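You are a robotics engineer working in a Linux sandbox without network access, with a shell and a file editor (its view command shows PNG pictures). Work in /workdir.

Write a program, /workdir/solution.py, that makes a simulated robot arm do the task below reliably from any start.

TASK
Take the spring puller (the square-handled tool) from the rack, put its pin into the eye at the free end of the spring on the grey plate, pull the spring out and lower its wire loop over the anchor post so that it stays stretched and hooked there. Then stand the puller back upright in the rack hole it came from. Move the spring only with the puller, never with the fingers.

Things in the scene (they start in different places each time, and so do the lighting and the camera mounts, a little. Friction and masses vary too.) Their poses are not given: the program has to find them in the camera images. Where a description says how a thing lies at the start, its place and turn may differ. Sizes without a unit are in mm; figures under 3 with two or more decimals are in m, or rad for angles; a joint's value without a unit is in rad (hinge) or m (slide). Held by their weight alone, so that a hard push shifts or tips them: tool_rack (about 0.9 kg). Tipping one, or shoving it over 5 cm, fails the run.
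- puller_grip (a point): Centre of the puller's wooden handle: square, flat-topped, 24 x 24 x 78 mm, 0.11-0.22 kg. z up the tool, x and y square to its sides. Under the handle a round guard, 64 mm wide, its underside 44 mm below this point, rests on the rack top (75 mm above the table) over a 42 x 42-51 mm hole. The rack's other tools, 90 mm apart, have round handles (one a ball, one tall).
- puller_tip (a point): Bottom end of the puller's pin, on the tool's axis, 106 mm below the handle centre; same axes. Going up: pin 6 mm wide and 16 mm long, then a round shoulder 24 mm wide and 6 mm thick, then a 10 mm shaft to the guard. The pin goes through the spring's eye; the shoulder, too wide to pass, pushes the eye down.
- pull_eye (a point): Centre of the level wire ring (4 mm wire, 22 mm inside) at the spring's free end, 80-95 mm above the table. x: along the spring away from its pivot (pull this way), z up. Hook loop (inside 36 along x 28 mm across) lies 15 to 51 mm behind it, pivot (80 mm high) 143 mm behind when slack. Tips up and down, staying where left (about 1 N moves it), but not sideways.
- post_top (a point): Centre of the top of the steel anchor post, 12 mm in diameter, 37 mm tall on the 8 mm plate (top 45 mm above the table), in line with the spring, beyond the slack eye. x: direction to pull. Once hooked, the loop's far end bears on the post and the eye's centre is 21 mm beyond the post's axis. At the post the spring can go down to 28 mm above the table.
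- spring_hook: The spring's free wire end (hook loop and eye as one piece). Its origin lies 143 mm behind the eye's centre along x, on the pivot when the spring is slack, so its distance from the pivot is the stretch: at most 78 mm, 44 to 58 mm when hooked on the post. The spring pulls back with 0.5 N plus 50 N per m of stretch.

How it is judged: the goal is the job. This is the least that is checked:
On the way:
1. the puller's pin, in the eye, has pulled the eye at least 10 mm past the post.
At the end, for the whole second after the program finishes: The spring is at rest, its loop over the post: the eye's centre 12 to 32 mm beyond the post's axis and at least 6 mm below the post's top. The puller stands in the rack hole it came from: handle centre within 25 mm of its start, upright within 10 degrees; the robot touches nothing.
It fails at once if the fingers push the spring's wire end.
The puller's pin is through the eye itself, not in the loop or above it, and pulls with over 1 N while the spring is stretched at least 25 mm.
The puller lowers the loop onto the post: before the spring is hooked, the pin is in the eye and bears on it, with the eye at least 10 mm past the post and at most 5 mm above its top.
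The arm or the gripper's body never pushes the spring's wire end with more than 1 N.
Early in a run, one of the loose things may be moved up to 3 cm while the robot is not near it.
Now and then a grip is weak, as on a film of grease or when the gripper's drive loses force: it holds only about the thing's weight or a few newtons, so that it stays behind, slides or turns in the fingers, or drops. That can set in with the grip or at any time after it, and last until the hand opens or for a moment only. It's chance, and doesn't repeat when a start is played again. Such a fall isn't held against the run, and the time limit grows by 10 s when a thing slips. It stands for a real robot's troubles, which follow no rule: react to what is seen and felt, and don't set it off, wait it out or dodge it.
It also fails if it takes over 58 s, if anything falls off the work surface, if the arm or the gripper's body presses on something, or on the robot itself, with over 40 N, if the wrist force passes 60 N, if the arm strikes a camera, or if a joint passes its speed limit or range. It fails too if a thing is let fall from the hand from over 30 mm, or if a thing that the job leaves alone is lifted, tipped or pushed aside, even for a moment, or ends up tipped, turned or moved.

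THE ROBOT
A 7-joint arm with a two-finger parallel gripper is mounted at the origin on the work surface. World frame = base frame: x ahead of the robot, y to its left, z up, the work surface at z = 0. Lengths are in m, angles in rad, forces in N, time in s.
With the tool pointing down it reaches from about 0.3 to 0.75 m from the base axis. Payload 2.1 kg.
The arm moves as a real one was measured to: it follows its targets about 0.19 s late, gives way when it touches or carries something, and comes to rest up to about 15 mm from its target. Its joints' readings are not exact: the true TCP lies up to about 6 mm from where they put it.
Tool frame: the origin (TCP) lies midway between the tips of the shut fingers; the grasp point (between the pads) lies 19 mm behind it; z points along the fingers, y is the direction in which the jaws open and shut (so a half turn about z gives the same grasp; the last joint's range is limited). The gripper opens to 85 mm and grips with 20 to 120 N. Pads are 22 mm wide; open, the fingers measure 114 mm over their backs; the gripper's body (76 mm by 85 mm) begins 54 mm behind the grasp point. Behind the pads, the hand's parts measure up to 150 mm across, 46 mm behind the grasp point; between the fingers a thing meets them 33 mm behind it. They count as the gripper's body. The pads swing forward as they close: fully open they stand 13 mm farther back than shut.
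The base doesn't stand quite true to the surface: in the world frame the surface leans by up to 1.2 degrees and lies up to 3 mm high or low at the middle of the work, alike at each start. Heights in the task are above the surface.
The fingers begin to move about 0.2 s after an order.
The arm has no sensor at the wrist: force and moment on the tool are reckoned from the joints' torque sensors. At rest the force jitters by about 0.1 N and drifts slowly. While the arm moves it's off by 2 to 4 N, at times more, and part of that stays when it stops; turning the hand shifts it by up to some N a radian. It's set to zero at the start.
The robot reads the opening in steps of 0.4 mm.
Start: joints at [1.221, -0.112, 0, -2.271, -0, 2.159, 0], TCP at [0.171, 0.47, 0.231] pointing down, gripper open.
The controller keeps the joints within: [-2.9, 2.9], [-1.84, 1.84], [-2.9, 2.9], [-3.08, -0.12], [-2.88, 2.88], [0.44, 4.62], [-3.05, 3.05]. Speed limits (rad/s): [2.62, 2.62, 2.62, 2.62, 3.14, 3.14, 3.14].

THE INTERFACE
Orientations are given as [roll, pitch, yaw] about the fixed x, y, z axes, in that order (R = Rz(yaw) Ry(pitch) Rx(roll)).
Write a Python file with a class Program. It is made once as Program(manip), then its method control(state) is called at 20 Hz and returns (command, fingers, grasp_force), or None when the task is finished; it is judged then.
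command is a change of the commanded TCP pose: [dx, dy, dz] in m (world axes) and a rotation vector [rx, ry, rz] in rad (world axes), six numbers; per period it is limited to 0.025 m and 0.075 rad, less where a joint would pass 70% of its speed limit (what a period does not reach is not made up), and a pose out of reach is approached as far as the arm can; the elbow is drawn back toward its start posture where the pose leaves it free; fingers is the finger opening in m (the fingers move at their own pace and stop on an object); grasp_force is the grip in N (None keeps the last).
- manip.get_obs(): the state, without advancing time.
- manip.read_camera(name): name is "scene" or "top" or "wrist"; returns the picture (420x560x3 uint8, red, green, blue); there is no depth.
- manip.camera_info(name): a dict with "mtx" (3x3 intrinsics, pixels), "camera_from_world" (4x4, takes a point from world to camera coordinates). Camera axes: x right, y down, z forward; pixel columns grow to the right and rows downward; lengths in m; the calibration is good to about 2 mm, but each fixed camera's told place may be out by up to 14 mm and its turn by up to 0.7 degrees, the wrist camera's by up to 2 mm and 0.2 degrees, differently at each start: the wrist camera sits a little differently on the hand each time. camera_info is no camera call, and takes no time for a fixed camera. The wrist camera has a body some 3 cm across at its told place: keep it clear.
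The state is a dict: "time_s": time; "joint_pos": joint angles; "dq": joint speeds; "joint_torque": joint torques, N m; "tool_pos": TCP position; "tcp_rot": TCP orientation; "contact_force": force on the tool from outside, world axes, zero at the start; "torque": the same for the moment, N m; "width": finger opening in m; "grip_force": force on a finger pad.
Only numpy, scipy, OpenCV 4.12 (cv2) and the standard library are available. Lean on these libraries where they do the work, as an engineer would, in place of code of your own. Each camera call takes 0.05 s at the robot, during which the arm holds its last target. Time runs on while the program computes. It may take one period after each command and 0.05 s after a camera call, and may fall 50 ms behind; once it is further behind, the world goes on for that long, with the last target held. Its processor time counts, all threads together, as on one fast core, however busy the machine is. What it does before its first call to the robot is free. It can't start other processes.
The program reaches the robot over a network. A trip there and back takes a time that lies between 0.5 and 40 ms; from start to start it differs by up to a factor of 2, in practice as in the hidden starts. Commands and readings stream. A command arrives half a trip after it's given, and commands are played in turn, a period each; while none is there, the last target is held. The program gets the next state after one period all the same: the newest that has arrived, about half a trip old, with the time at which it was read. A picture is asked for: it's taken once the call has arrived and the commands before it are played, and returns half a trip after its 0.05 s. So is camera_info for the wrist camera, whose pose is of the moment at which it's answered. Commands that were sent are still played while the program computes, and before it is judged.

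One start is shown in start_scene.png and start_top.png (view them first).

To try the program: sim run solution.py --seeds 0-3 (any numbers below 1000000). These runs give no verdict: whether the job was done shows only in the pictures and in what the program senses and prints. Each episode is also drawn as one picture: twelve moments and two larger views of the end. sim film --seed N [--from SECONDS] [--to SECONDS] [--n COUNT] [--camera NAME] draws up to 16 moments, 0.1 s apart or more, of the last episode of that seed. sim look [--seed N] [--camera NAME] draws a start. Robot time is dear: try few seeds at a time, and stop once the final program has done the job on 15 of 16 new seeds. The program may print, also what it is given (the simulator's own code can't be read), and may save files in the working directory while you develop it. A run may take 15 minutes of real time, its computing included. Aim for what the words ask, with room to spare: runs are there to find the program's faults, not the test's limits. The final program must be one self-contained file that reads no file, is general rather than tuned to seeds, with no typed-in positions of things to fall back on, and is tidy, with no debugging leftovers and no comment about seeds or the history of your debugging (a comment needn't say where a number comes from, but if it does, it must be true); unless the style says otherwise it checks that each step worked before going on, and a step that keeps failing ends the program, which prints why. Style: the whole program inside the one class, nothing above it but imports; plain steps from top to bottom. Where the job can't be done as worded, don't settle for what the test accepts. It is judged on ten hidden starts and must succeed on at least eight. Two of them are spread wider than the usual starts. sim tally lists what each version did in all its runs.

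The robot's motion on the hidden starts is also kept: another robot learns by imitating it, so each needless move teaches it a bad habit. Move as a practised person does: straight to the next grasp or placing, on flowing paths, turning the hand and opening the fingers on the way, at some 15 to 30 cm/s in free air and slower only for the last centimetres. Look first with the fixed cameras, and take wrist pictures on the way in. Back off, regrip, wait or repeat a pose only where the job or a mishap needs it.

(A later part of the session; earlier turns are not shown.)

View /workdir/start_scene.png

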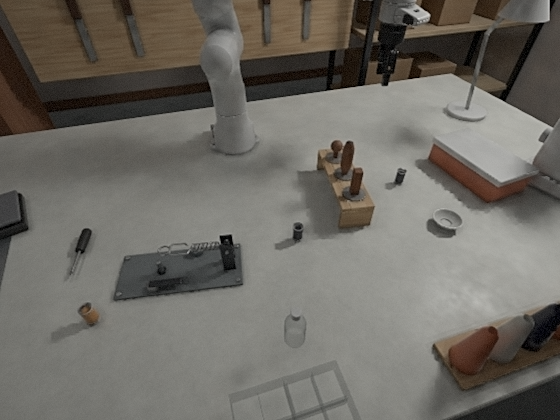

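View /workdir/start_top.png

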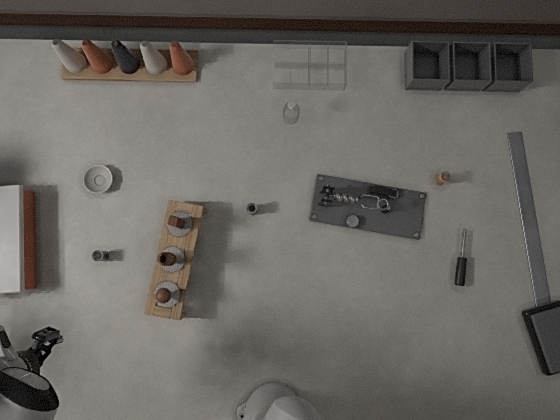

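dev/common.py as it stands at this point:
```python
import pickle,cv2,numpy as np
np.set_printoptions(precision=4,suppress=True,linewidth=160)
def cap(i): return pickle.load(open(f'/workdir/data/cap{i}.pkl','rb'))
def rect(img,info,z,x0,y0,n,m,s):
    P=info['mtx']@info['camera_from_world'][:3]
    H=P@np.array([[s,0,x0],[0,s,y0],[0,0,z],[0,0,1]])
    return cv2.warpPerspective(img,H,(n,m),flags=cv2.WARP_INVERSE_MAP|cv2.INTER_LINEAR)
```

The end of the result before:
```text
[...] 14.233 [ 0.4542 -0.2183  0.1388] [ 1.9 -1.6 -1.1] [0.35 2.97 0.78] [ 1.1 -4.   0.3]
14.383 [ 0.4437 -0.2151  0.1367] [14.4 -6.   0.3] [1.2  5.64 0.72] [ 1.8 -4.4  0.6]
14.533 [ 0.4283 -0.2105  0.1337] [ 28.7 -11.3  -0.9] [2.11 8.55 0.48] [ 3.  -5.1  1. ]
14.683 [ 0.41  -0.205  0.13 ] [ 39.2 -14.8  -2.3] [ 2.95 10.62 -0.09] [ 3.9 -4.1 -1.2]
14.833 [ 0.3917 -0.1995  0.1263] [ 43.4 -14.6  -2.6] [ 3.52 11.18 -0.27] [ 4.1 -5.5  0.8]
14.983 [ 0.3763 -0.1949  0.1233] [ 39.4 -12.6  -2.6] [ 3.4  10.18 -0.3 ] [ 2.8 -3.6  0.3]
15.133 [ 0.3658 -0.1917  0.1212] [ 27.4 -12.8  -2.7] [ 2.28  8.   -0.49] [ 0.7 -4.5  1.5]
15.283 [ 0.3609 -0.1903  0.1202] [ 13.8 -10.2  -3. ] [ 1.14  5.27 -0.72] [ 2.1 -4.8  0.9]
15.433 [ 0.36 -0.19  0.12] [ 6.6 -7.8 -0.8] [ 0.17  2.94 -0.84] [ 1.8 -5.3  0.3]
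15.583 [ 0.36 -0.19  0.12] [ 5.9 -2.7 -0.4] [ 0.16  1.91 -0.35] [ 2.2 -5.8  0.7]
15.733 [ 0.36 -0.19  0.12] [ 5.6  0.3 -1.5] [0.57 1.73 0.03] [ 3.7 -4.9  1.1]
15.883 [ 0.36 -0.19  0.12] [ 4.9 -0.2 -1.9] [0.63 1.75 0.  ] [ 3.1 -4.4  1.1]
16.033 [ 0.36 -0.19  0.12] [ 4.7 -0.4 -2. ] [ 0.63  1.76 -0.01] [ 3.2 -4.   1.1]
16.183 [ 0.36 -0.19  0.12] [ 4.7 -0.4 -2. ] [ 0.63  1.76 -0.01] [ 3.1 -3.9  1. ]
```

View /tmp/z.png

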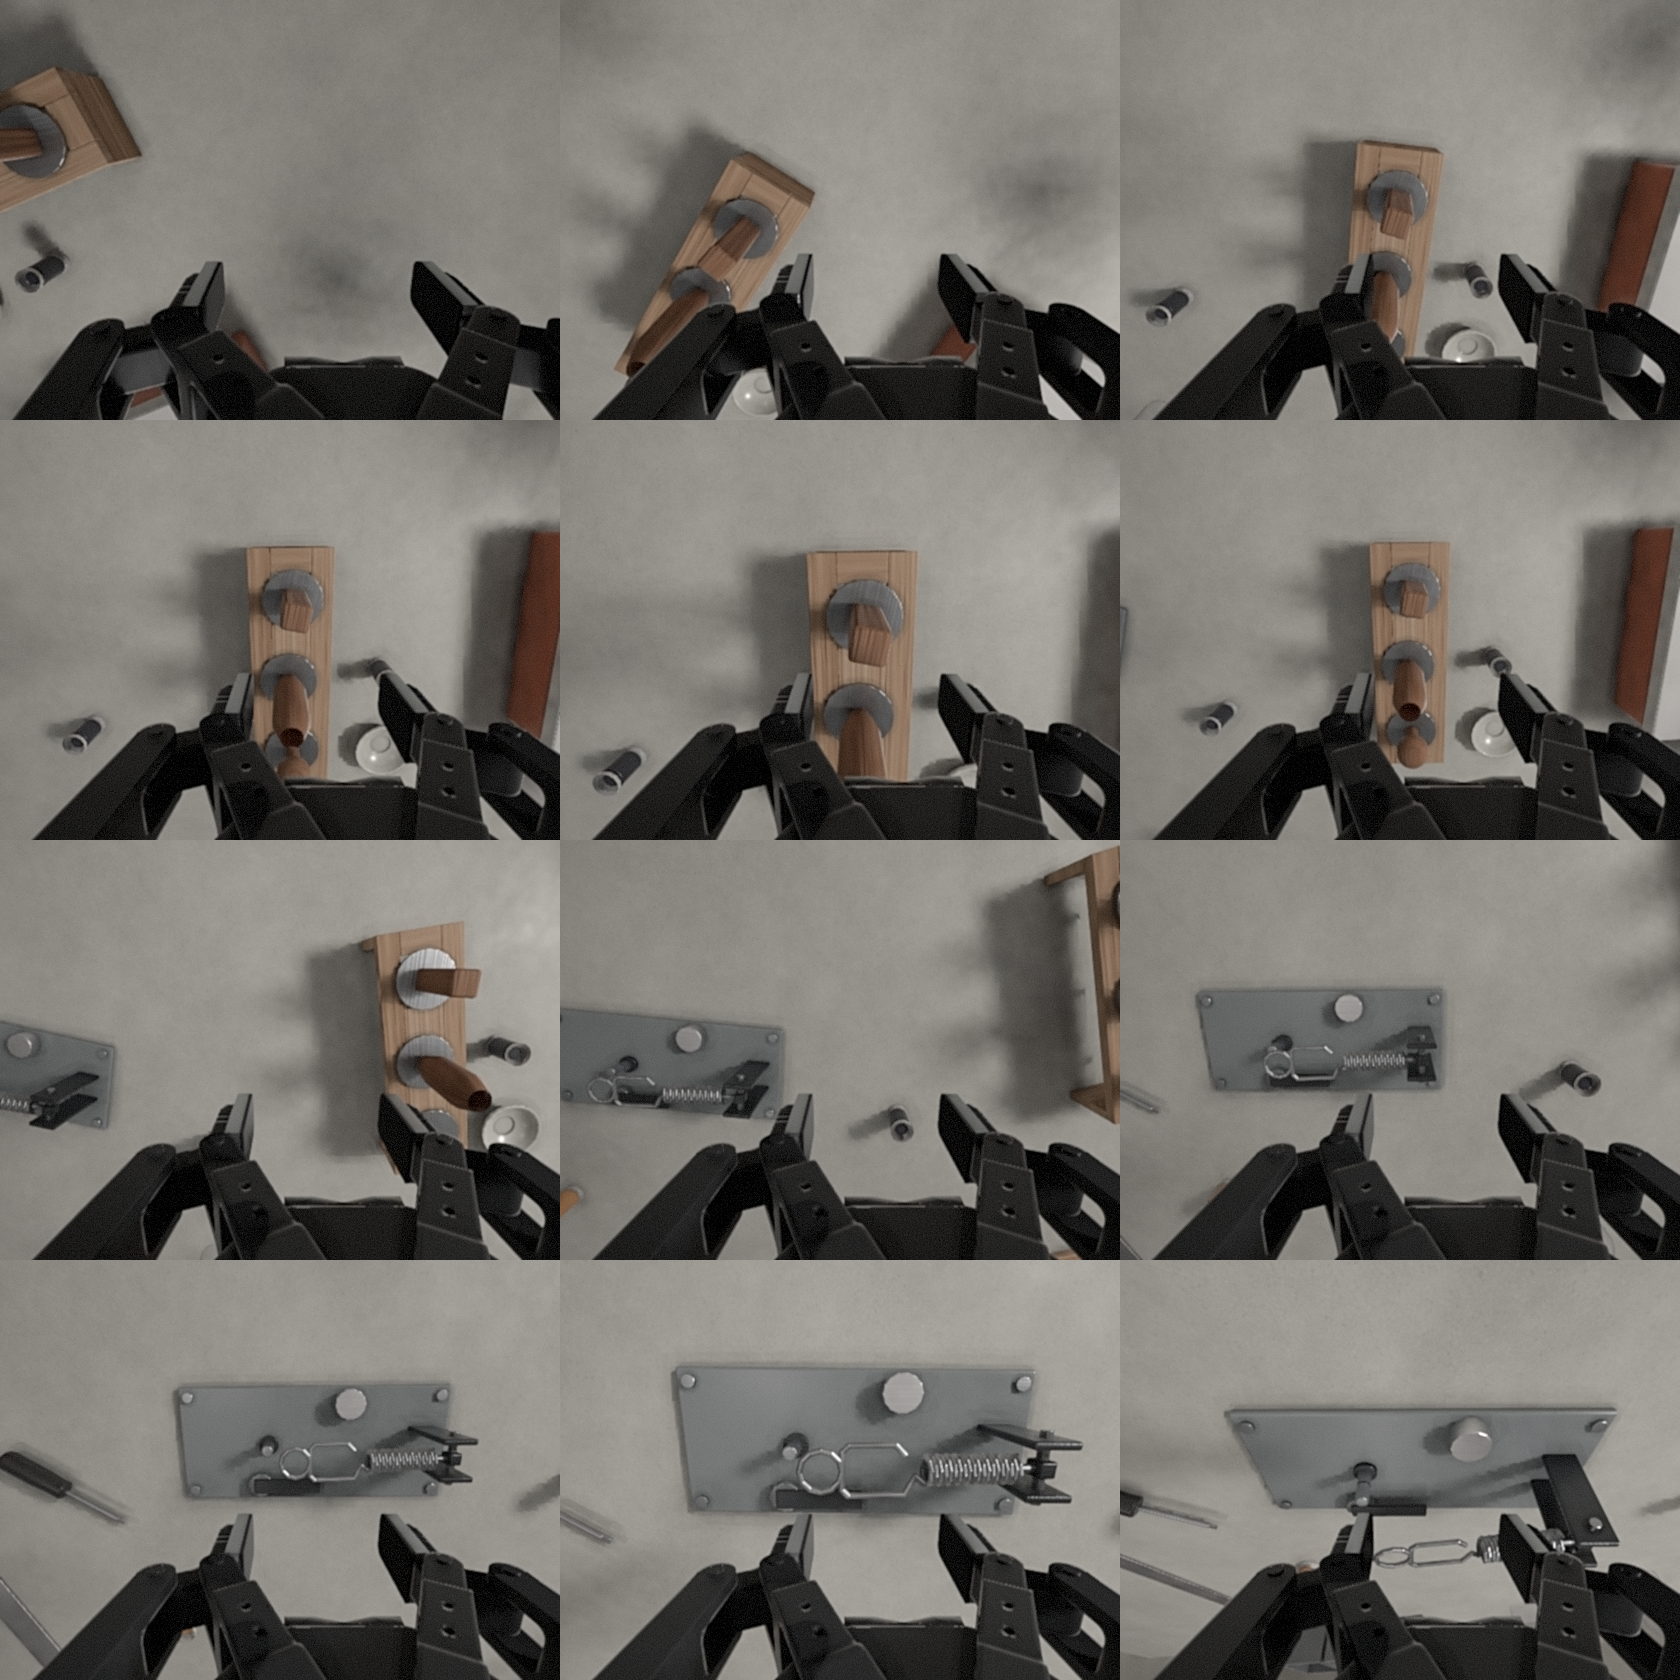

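```bash
cd /workdir/dev; cat > t3.py <<'E'
from common import *
log,pics=pickle.load(open('../data/fly.pkl','rb'))
f=lambda i,k:cv2.resize(i[...,::-1],None,fx=k,fy=k,interpolation=cv2.INTER_CUBIC)
cv2.imwrite('/tmp/z.png',np.vstack([f(pics[10][0][90:270,100:540],4),f(pics[11][0][140:330,90:530],4)]))
cv2.imwrite('/tmp/z2.png',np.hstack([f(pics[4][0][120:360,230:380],4),f(pics[3][0][120:360,220:370],4),f(pics[6][0][70:310,350:500],4)]))
E
python3 t3.py
```

View /tmp/z.png

View /tmp/z2.png

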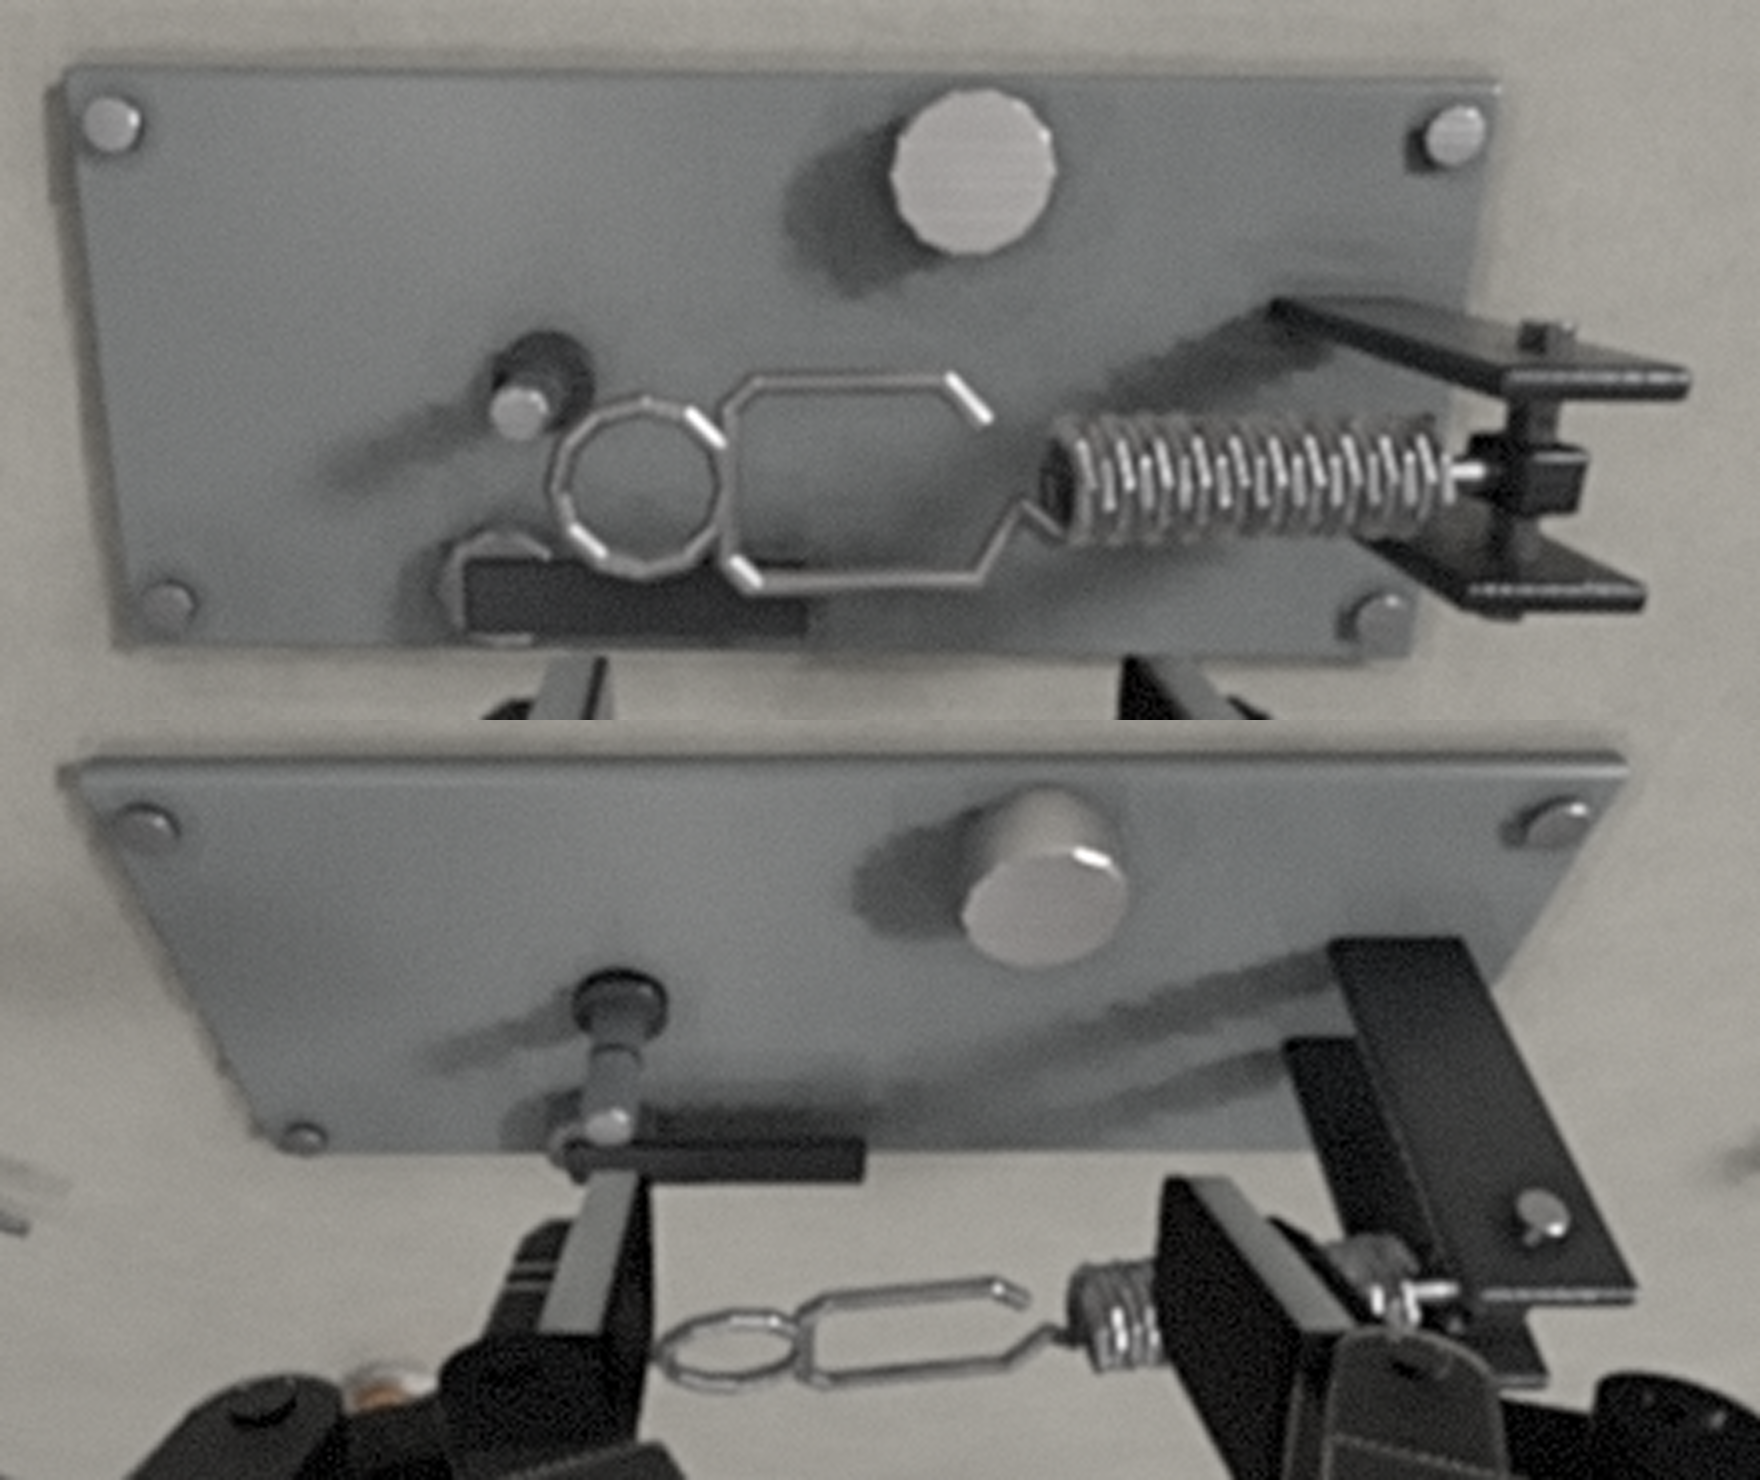

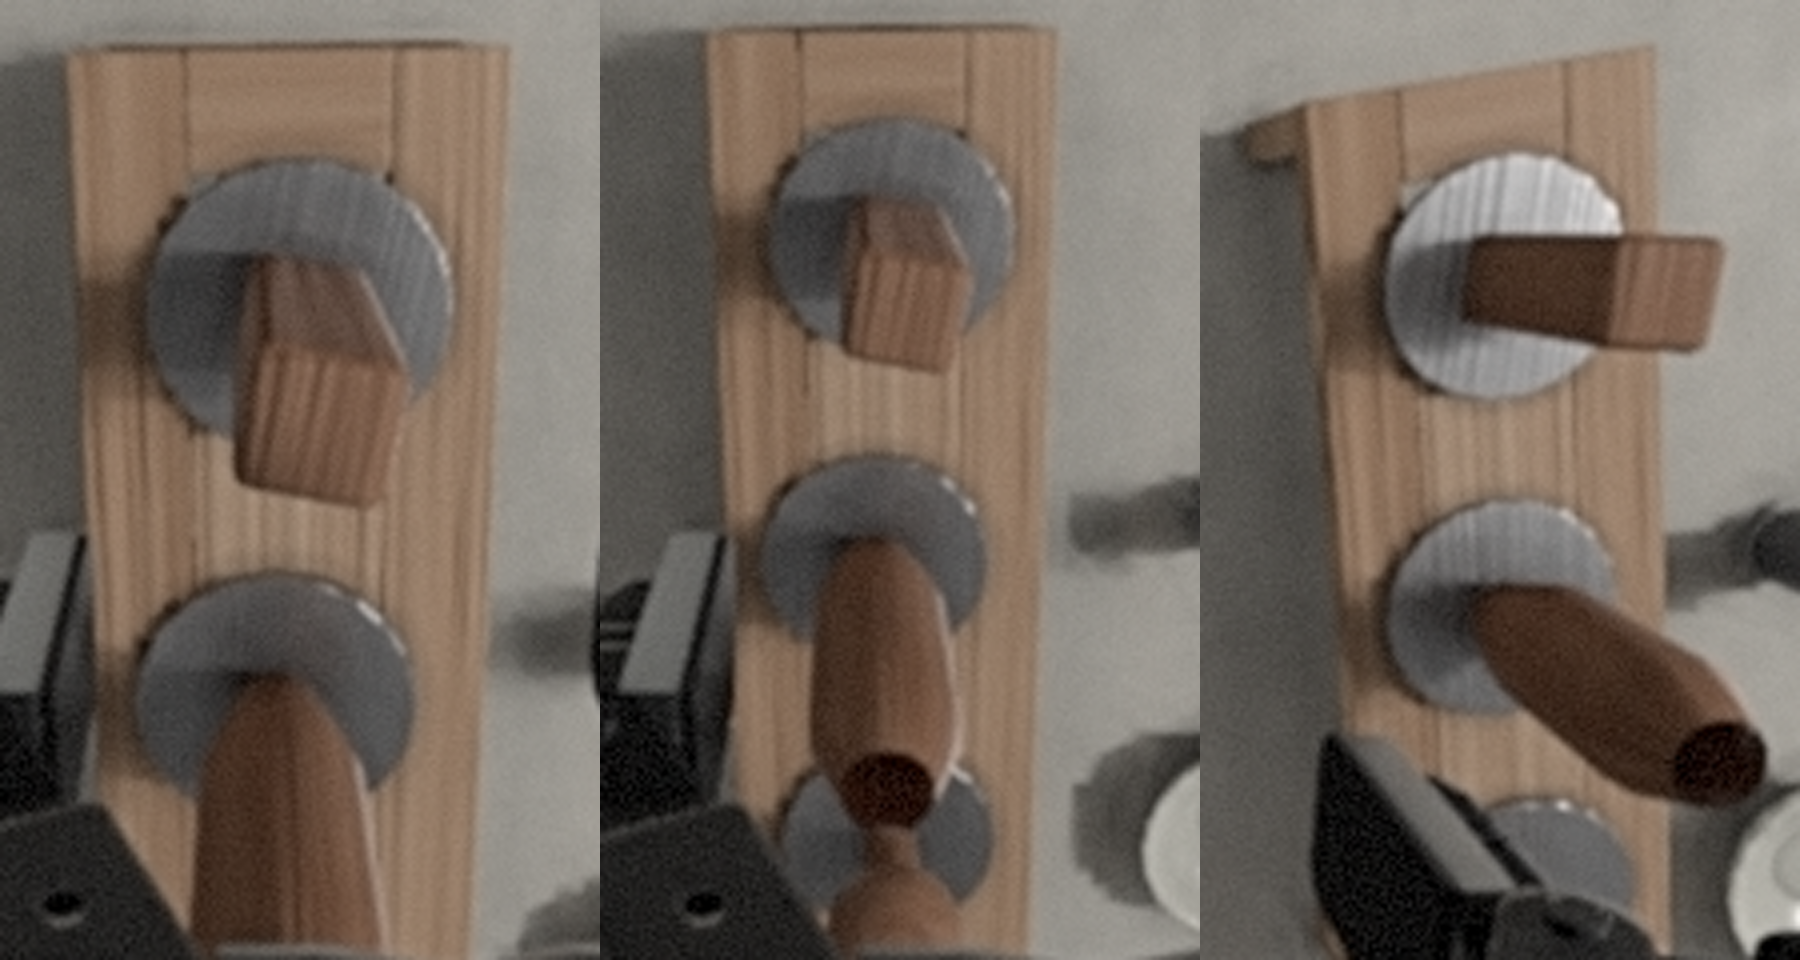

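```bash
cd /workdir/dev; cat > t4.py <<'E'
from common import *
log,pics=pickle.load(open('../data/fly.pkl','rb'))
P=lambda i:pics[i][1]['mtx']@pics[i][1]['camera_from_world'][:3]
def tri(i,a,j,b):
    X=cv2.triangulatePoints(P(i),P(j),np.array(a,float),np.array(b,float)); X=(X/X[3]).ravel()
    u=P(i)@X; return X[:3],np.linalg.norm(u[:2]/u[2]-a)
z=lambda p,x0,y0:np.array([(p[0]+.5)/4-.5+x0,(p[1]+.5)/4-.5+y0])
pts=dict(c0=((68,72),(78,770)),c1=((1502,80),(1630,770)),c2=((112,645),(268,1152)),b0=((111,124),(143,828)),b1=((1455,136),(1558,826)),b2=((170,604),(303,1140)),cyl=((973,172),(1044,908)),post=((519,413),(607,1125)),foot=((543,380),(620,1005)),eye=((640,487),(730,1350)),l0=((757,382),(830,1300)),l1=((950,380),(995,1283)),l2=((750,587),(822,1383)),l3=((977,577),(1003,1367)),l4=((1025,510),(1050,1333)),l5=((987,420),(1025,1302)),br0=((1270,298),(1330,940)),br1=((1400,298),(1460,940)),br2=((1505,370),(1483,1290)),br3=((1692,368),(1636,1288)),piv=((1548,322),(1543,1217)),bar0=((808,560),(865,1140)),bar1=((808,635),(865,1183)),bar2=((465,560),(565,1140)))
W={k:tri(10,z(a,100,90),11,z((b[0],b[1]-720),90,140)) for k,(a,b) in pts.items()}
c0,c1,c2=[W[k][0] for k in('c0','c1','c2')]
ex=(c0-c1);L=np.linalg.norm(ex);ex/=L;ey=c2-c0;ey-=ex*(ex@ey);Wd=np.linalg.norm(ey);ey/=Wd;ez=np.cross(ex,ey);o=(c1+c2)/2-ez*.008
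print(L,Wd,o,ex,ey,ez)
for k,(X,e) in W.items(): print(k,np.round(np.array([ex,ey,ez])@(X-o)*1e3,1),round(e,2))
def bp(i,uv,h):
    M=P(i)@np.vstack([np.c_[ex,ey,o+ez*h],[0,0,1]]); v=np.linalg.solve(M,np.r_[uv,1]); return np.round(v[:2]/v[2]*1e3,1)
for n,p,h in[('brt',(1505,395),.094),('brt2',(1467,590),.094),('brt3',(1645,610),.094),('cyl',(892,172),.03),('foot',(595,380),.012),('bolt',(141,124),.012),('coil',(1075,420),.08),('coil',(1440,540),.08)]: print(n,bp(10,z(p,100,90),h))
# rack
r=dict(c0=((68,55),(1305,103)),c1=((511,45),(1656,45)),g=((300,305),(1507,277)),top=((322,428),(1667,292)))
for k,(a,b) in r.items(): print(k,tri(4,z(a,230,120),6,z((b[0]-1200,b[1]),350,70)))
print('tall',tri(3,z((888-600,790),220,120),6,z((1720-1200,763),350,70)))
d=cap(0)
ims=[cv2.resize(cap(i)['scene'][0][110:260,290:450,::-1],None,fx=4,fy=4,interpolation=cv2.INTER_CUBIC) for i in (1,3,4,7,9,13)]
cv2.imwrite('/tmp/z.png',np.vstack([np.hstack(ims[:3]),np.hstack(ims[3:])]))
E
python3 t4.py
```

View /tmp/z.png

```text
0.29755905785331765 0.12830355435213886 [ 0.4384 -0.222   0.0027] [-0.325  -0.9457 -0.0073] [ 0.9456 -0.325   0.0142] [-0.0158 -0.0023  0.9999]
c0 [146.5 -64.2   8. ] 2.83
c1 [-151.1  -64.2    8. ] 3.19
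c2 [151.1  64.2   8. ] 4.02
b0 [136.3 -53.6  12.8] 2.85
b1 [-141.3  -52.9   11.2] 3.03
b2 [135.6  52.2  12.1] 2.57
cyl [-40.2 -45.2  26.4] 2.82
post [47.4  0.1 45.2] 2.89
foot [48.  -0.5 11.9] 2.99
eye [19.7  1.1 95.3] 3.21
l0 [  1.8 -15.1  93.8] 3.52
l1 [-27.6 -15.1  90.3] 3.19
l2 [ 2.6 17.5 94. ] 3.34
l3 [-33.   16.5  91. ] 2.75
l4 [-40.6   5.8  89.2] 3.14
l5 [-33.6  -8.9  90.7] 3.31
br0 [-107.9  -19.2    9.4] 2.95
br1 [-135.6  -19.5    9.6] 3.21
br2 [-110.6  -17.9   92.7] 4.36
br3 [-137.5  -18.3   92.6] 3.06
piv [-122.7  -23.8   81.7] 4.25
bar0 [-9.3 36.3 23. ] 2.44
bar1 [-9.7 53.  24.3] 2.64
bar2 [64.5 37.3 22.5] 3.02
brt [-107.9  -13.9]
brt2 [-106.8   16.9]
brt3 [-134.7   19.9]
cyl [-21.8 -45.1]
foot [39.3 -0.6]
bolt [132.7 -53.8]
coil [-47.8  -6.7]
coil [-109.3   13.1]
c0 (array([0.3328, 0.2817, 0.03  ]), np.float64(0.18971121101345656))
c1 (array([0.3286, 0.3918, 0.0141]), np.float64(0.5045392430230581))
g (array([0.3921, 0.34  , 0.0305]), np.float64(1.173561062706121))
top (array([0.3925, 0.3394, 0.1224]), np.float64(3.111867604840566))
tall (array([0.4988, 0.3364, 0.1531]), np.float64(2.415808996706274))
```

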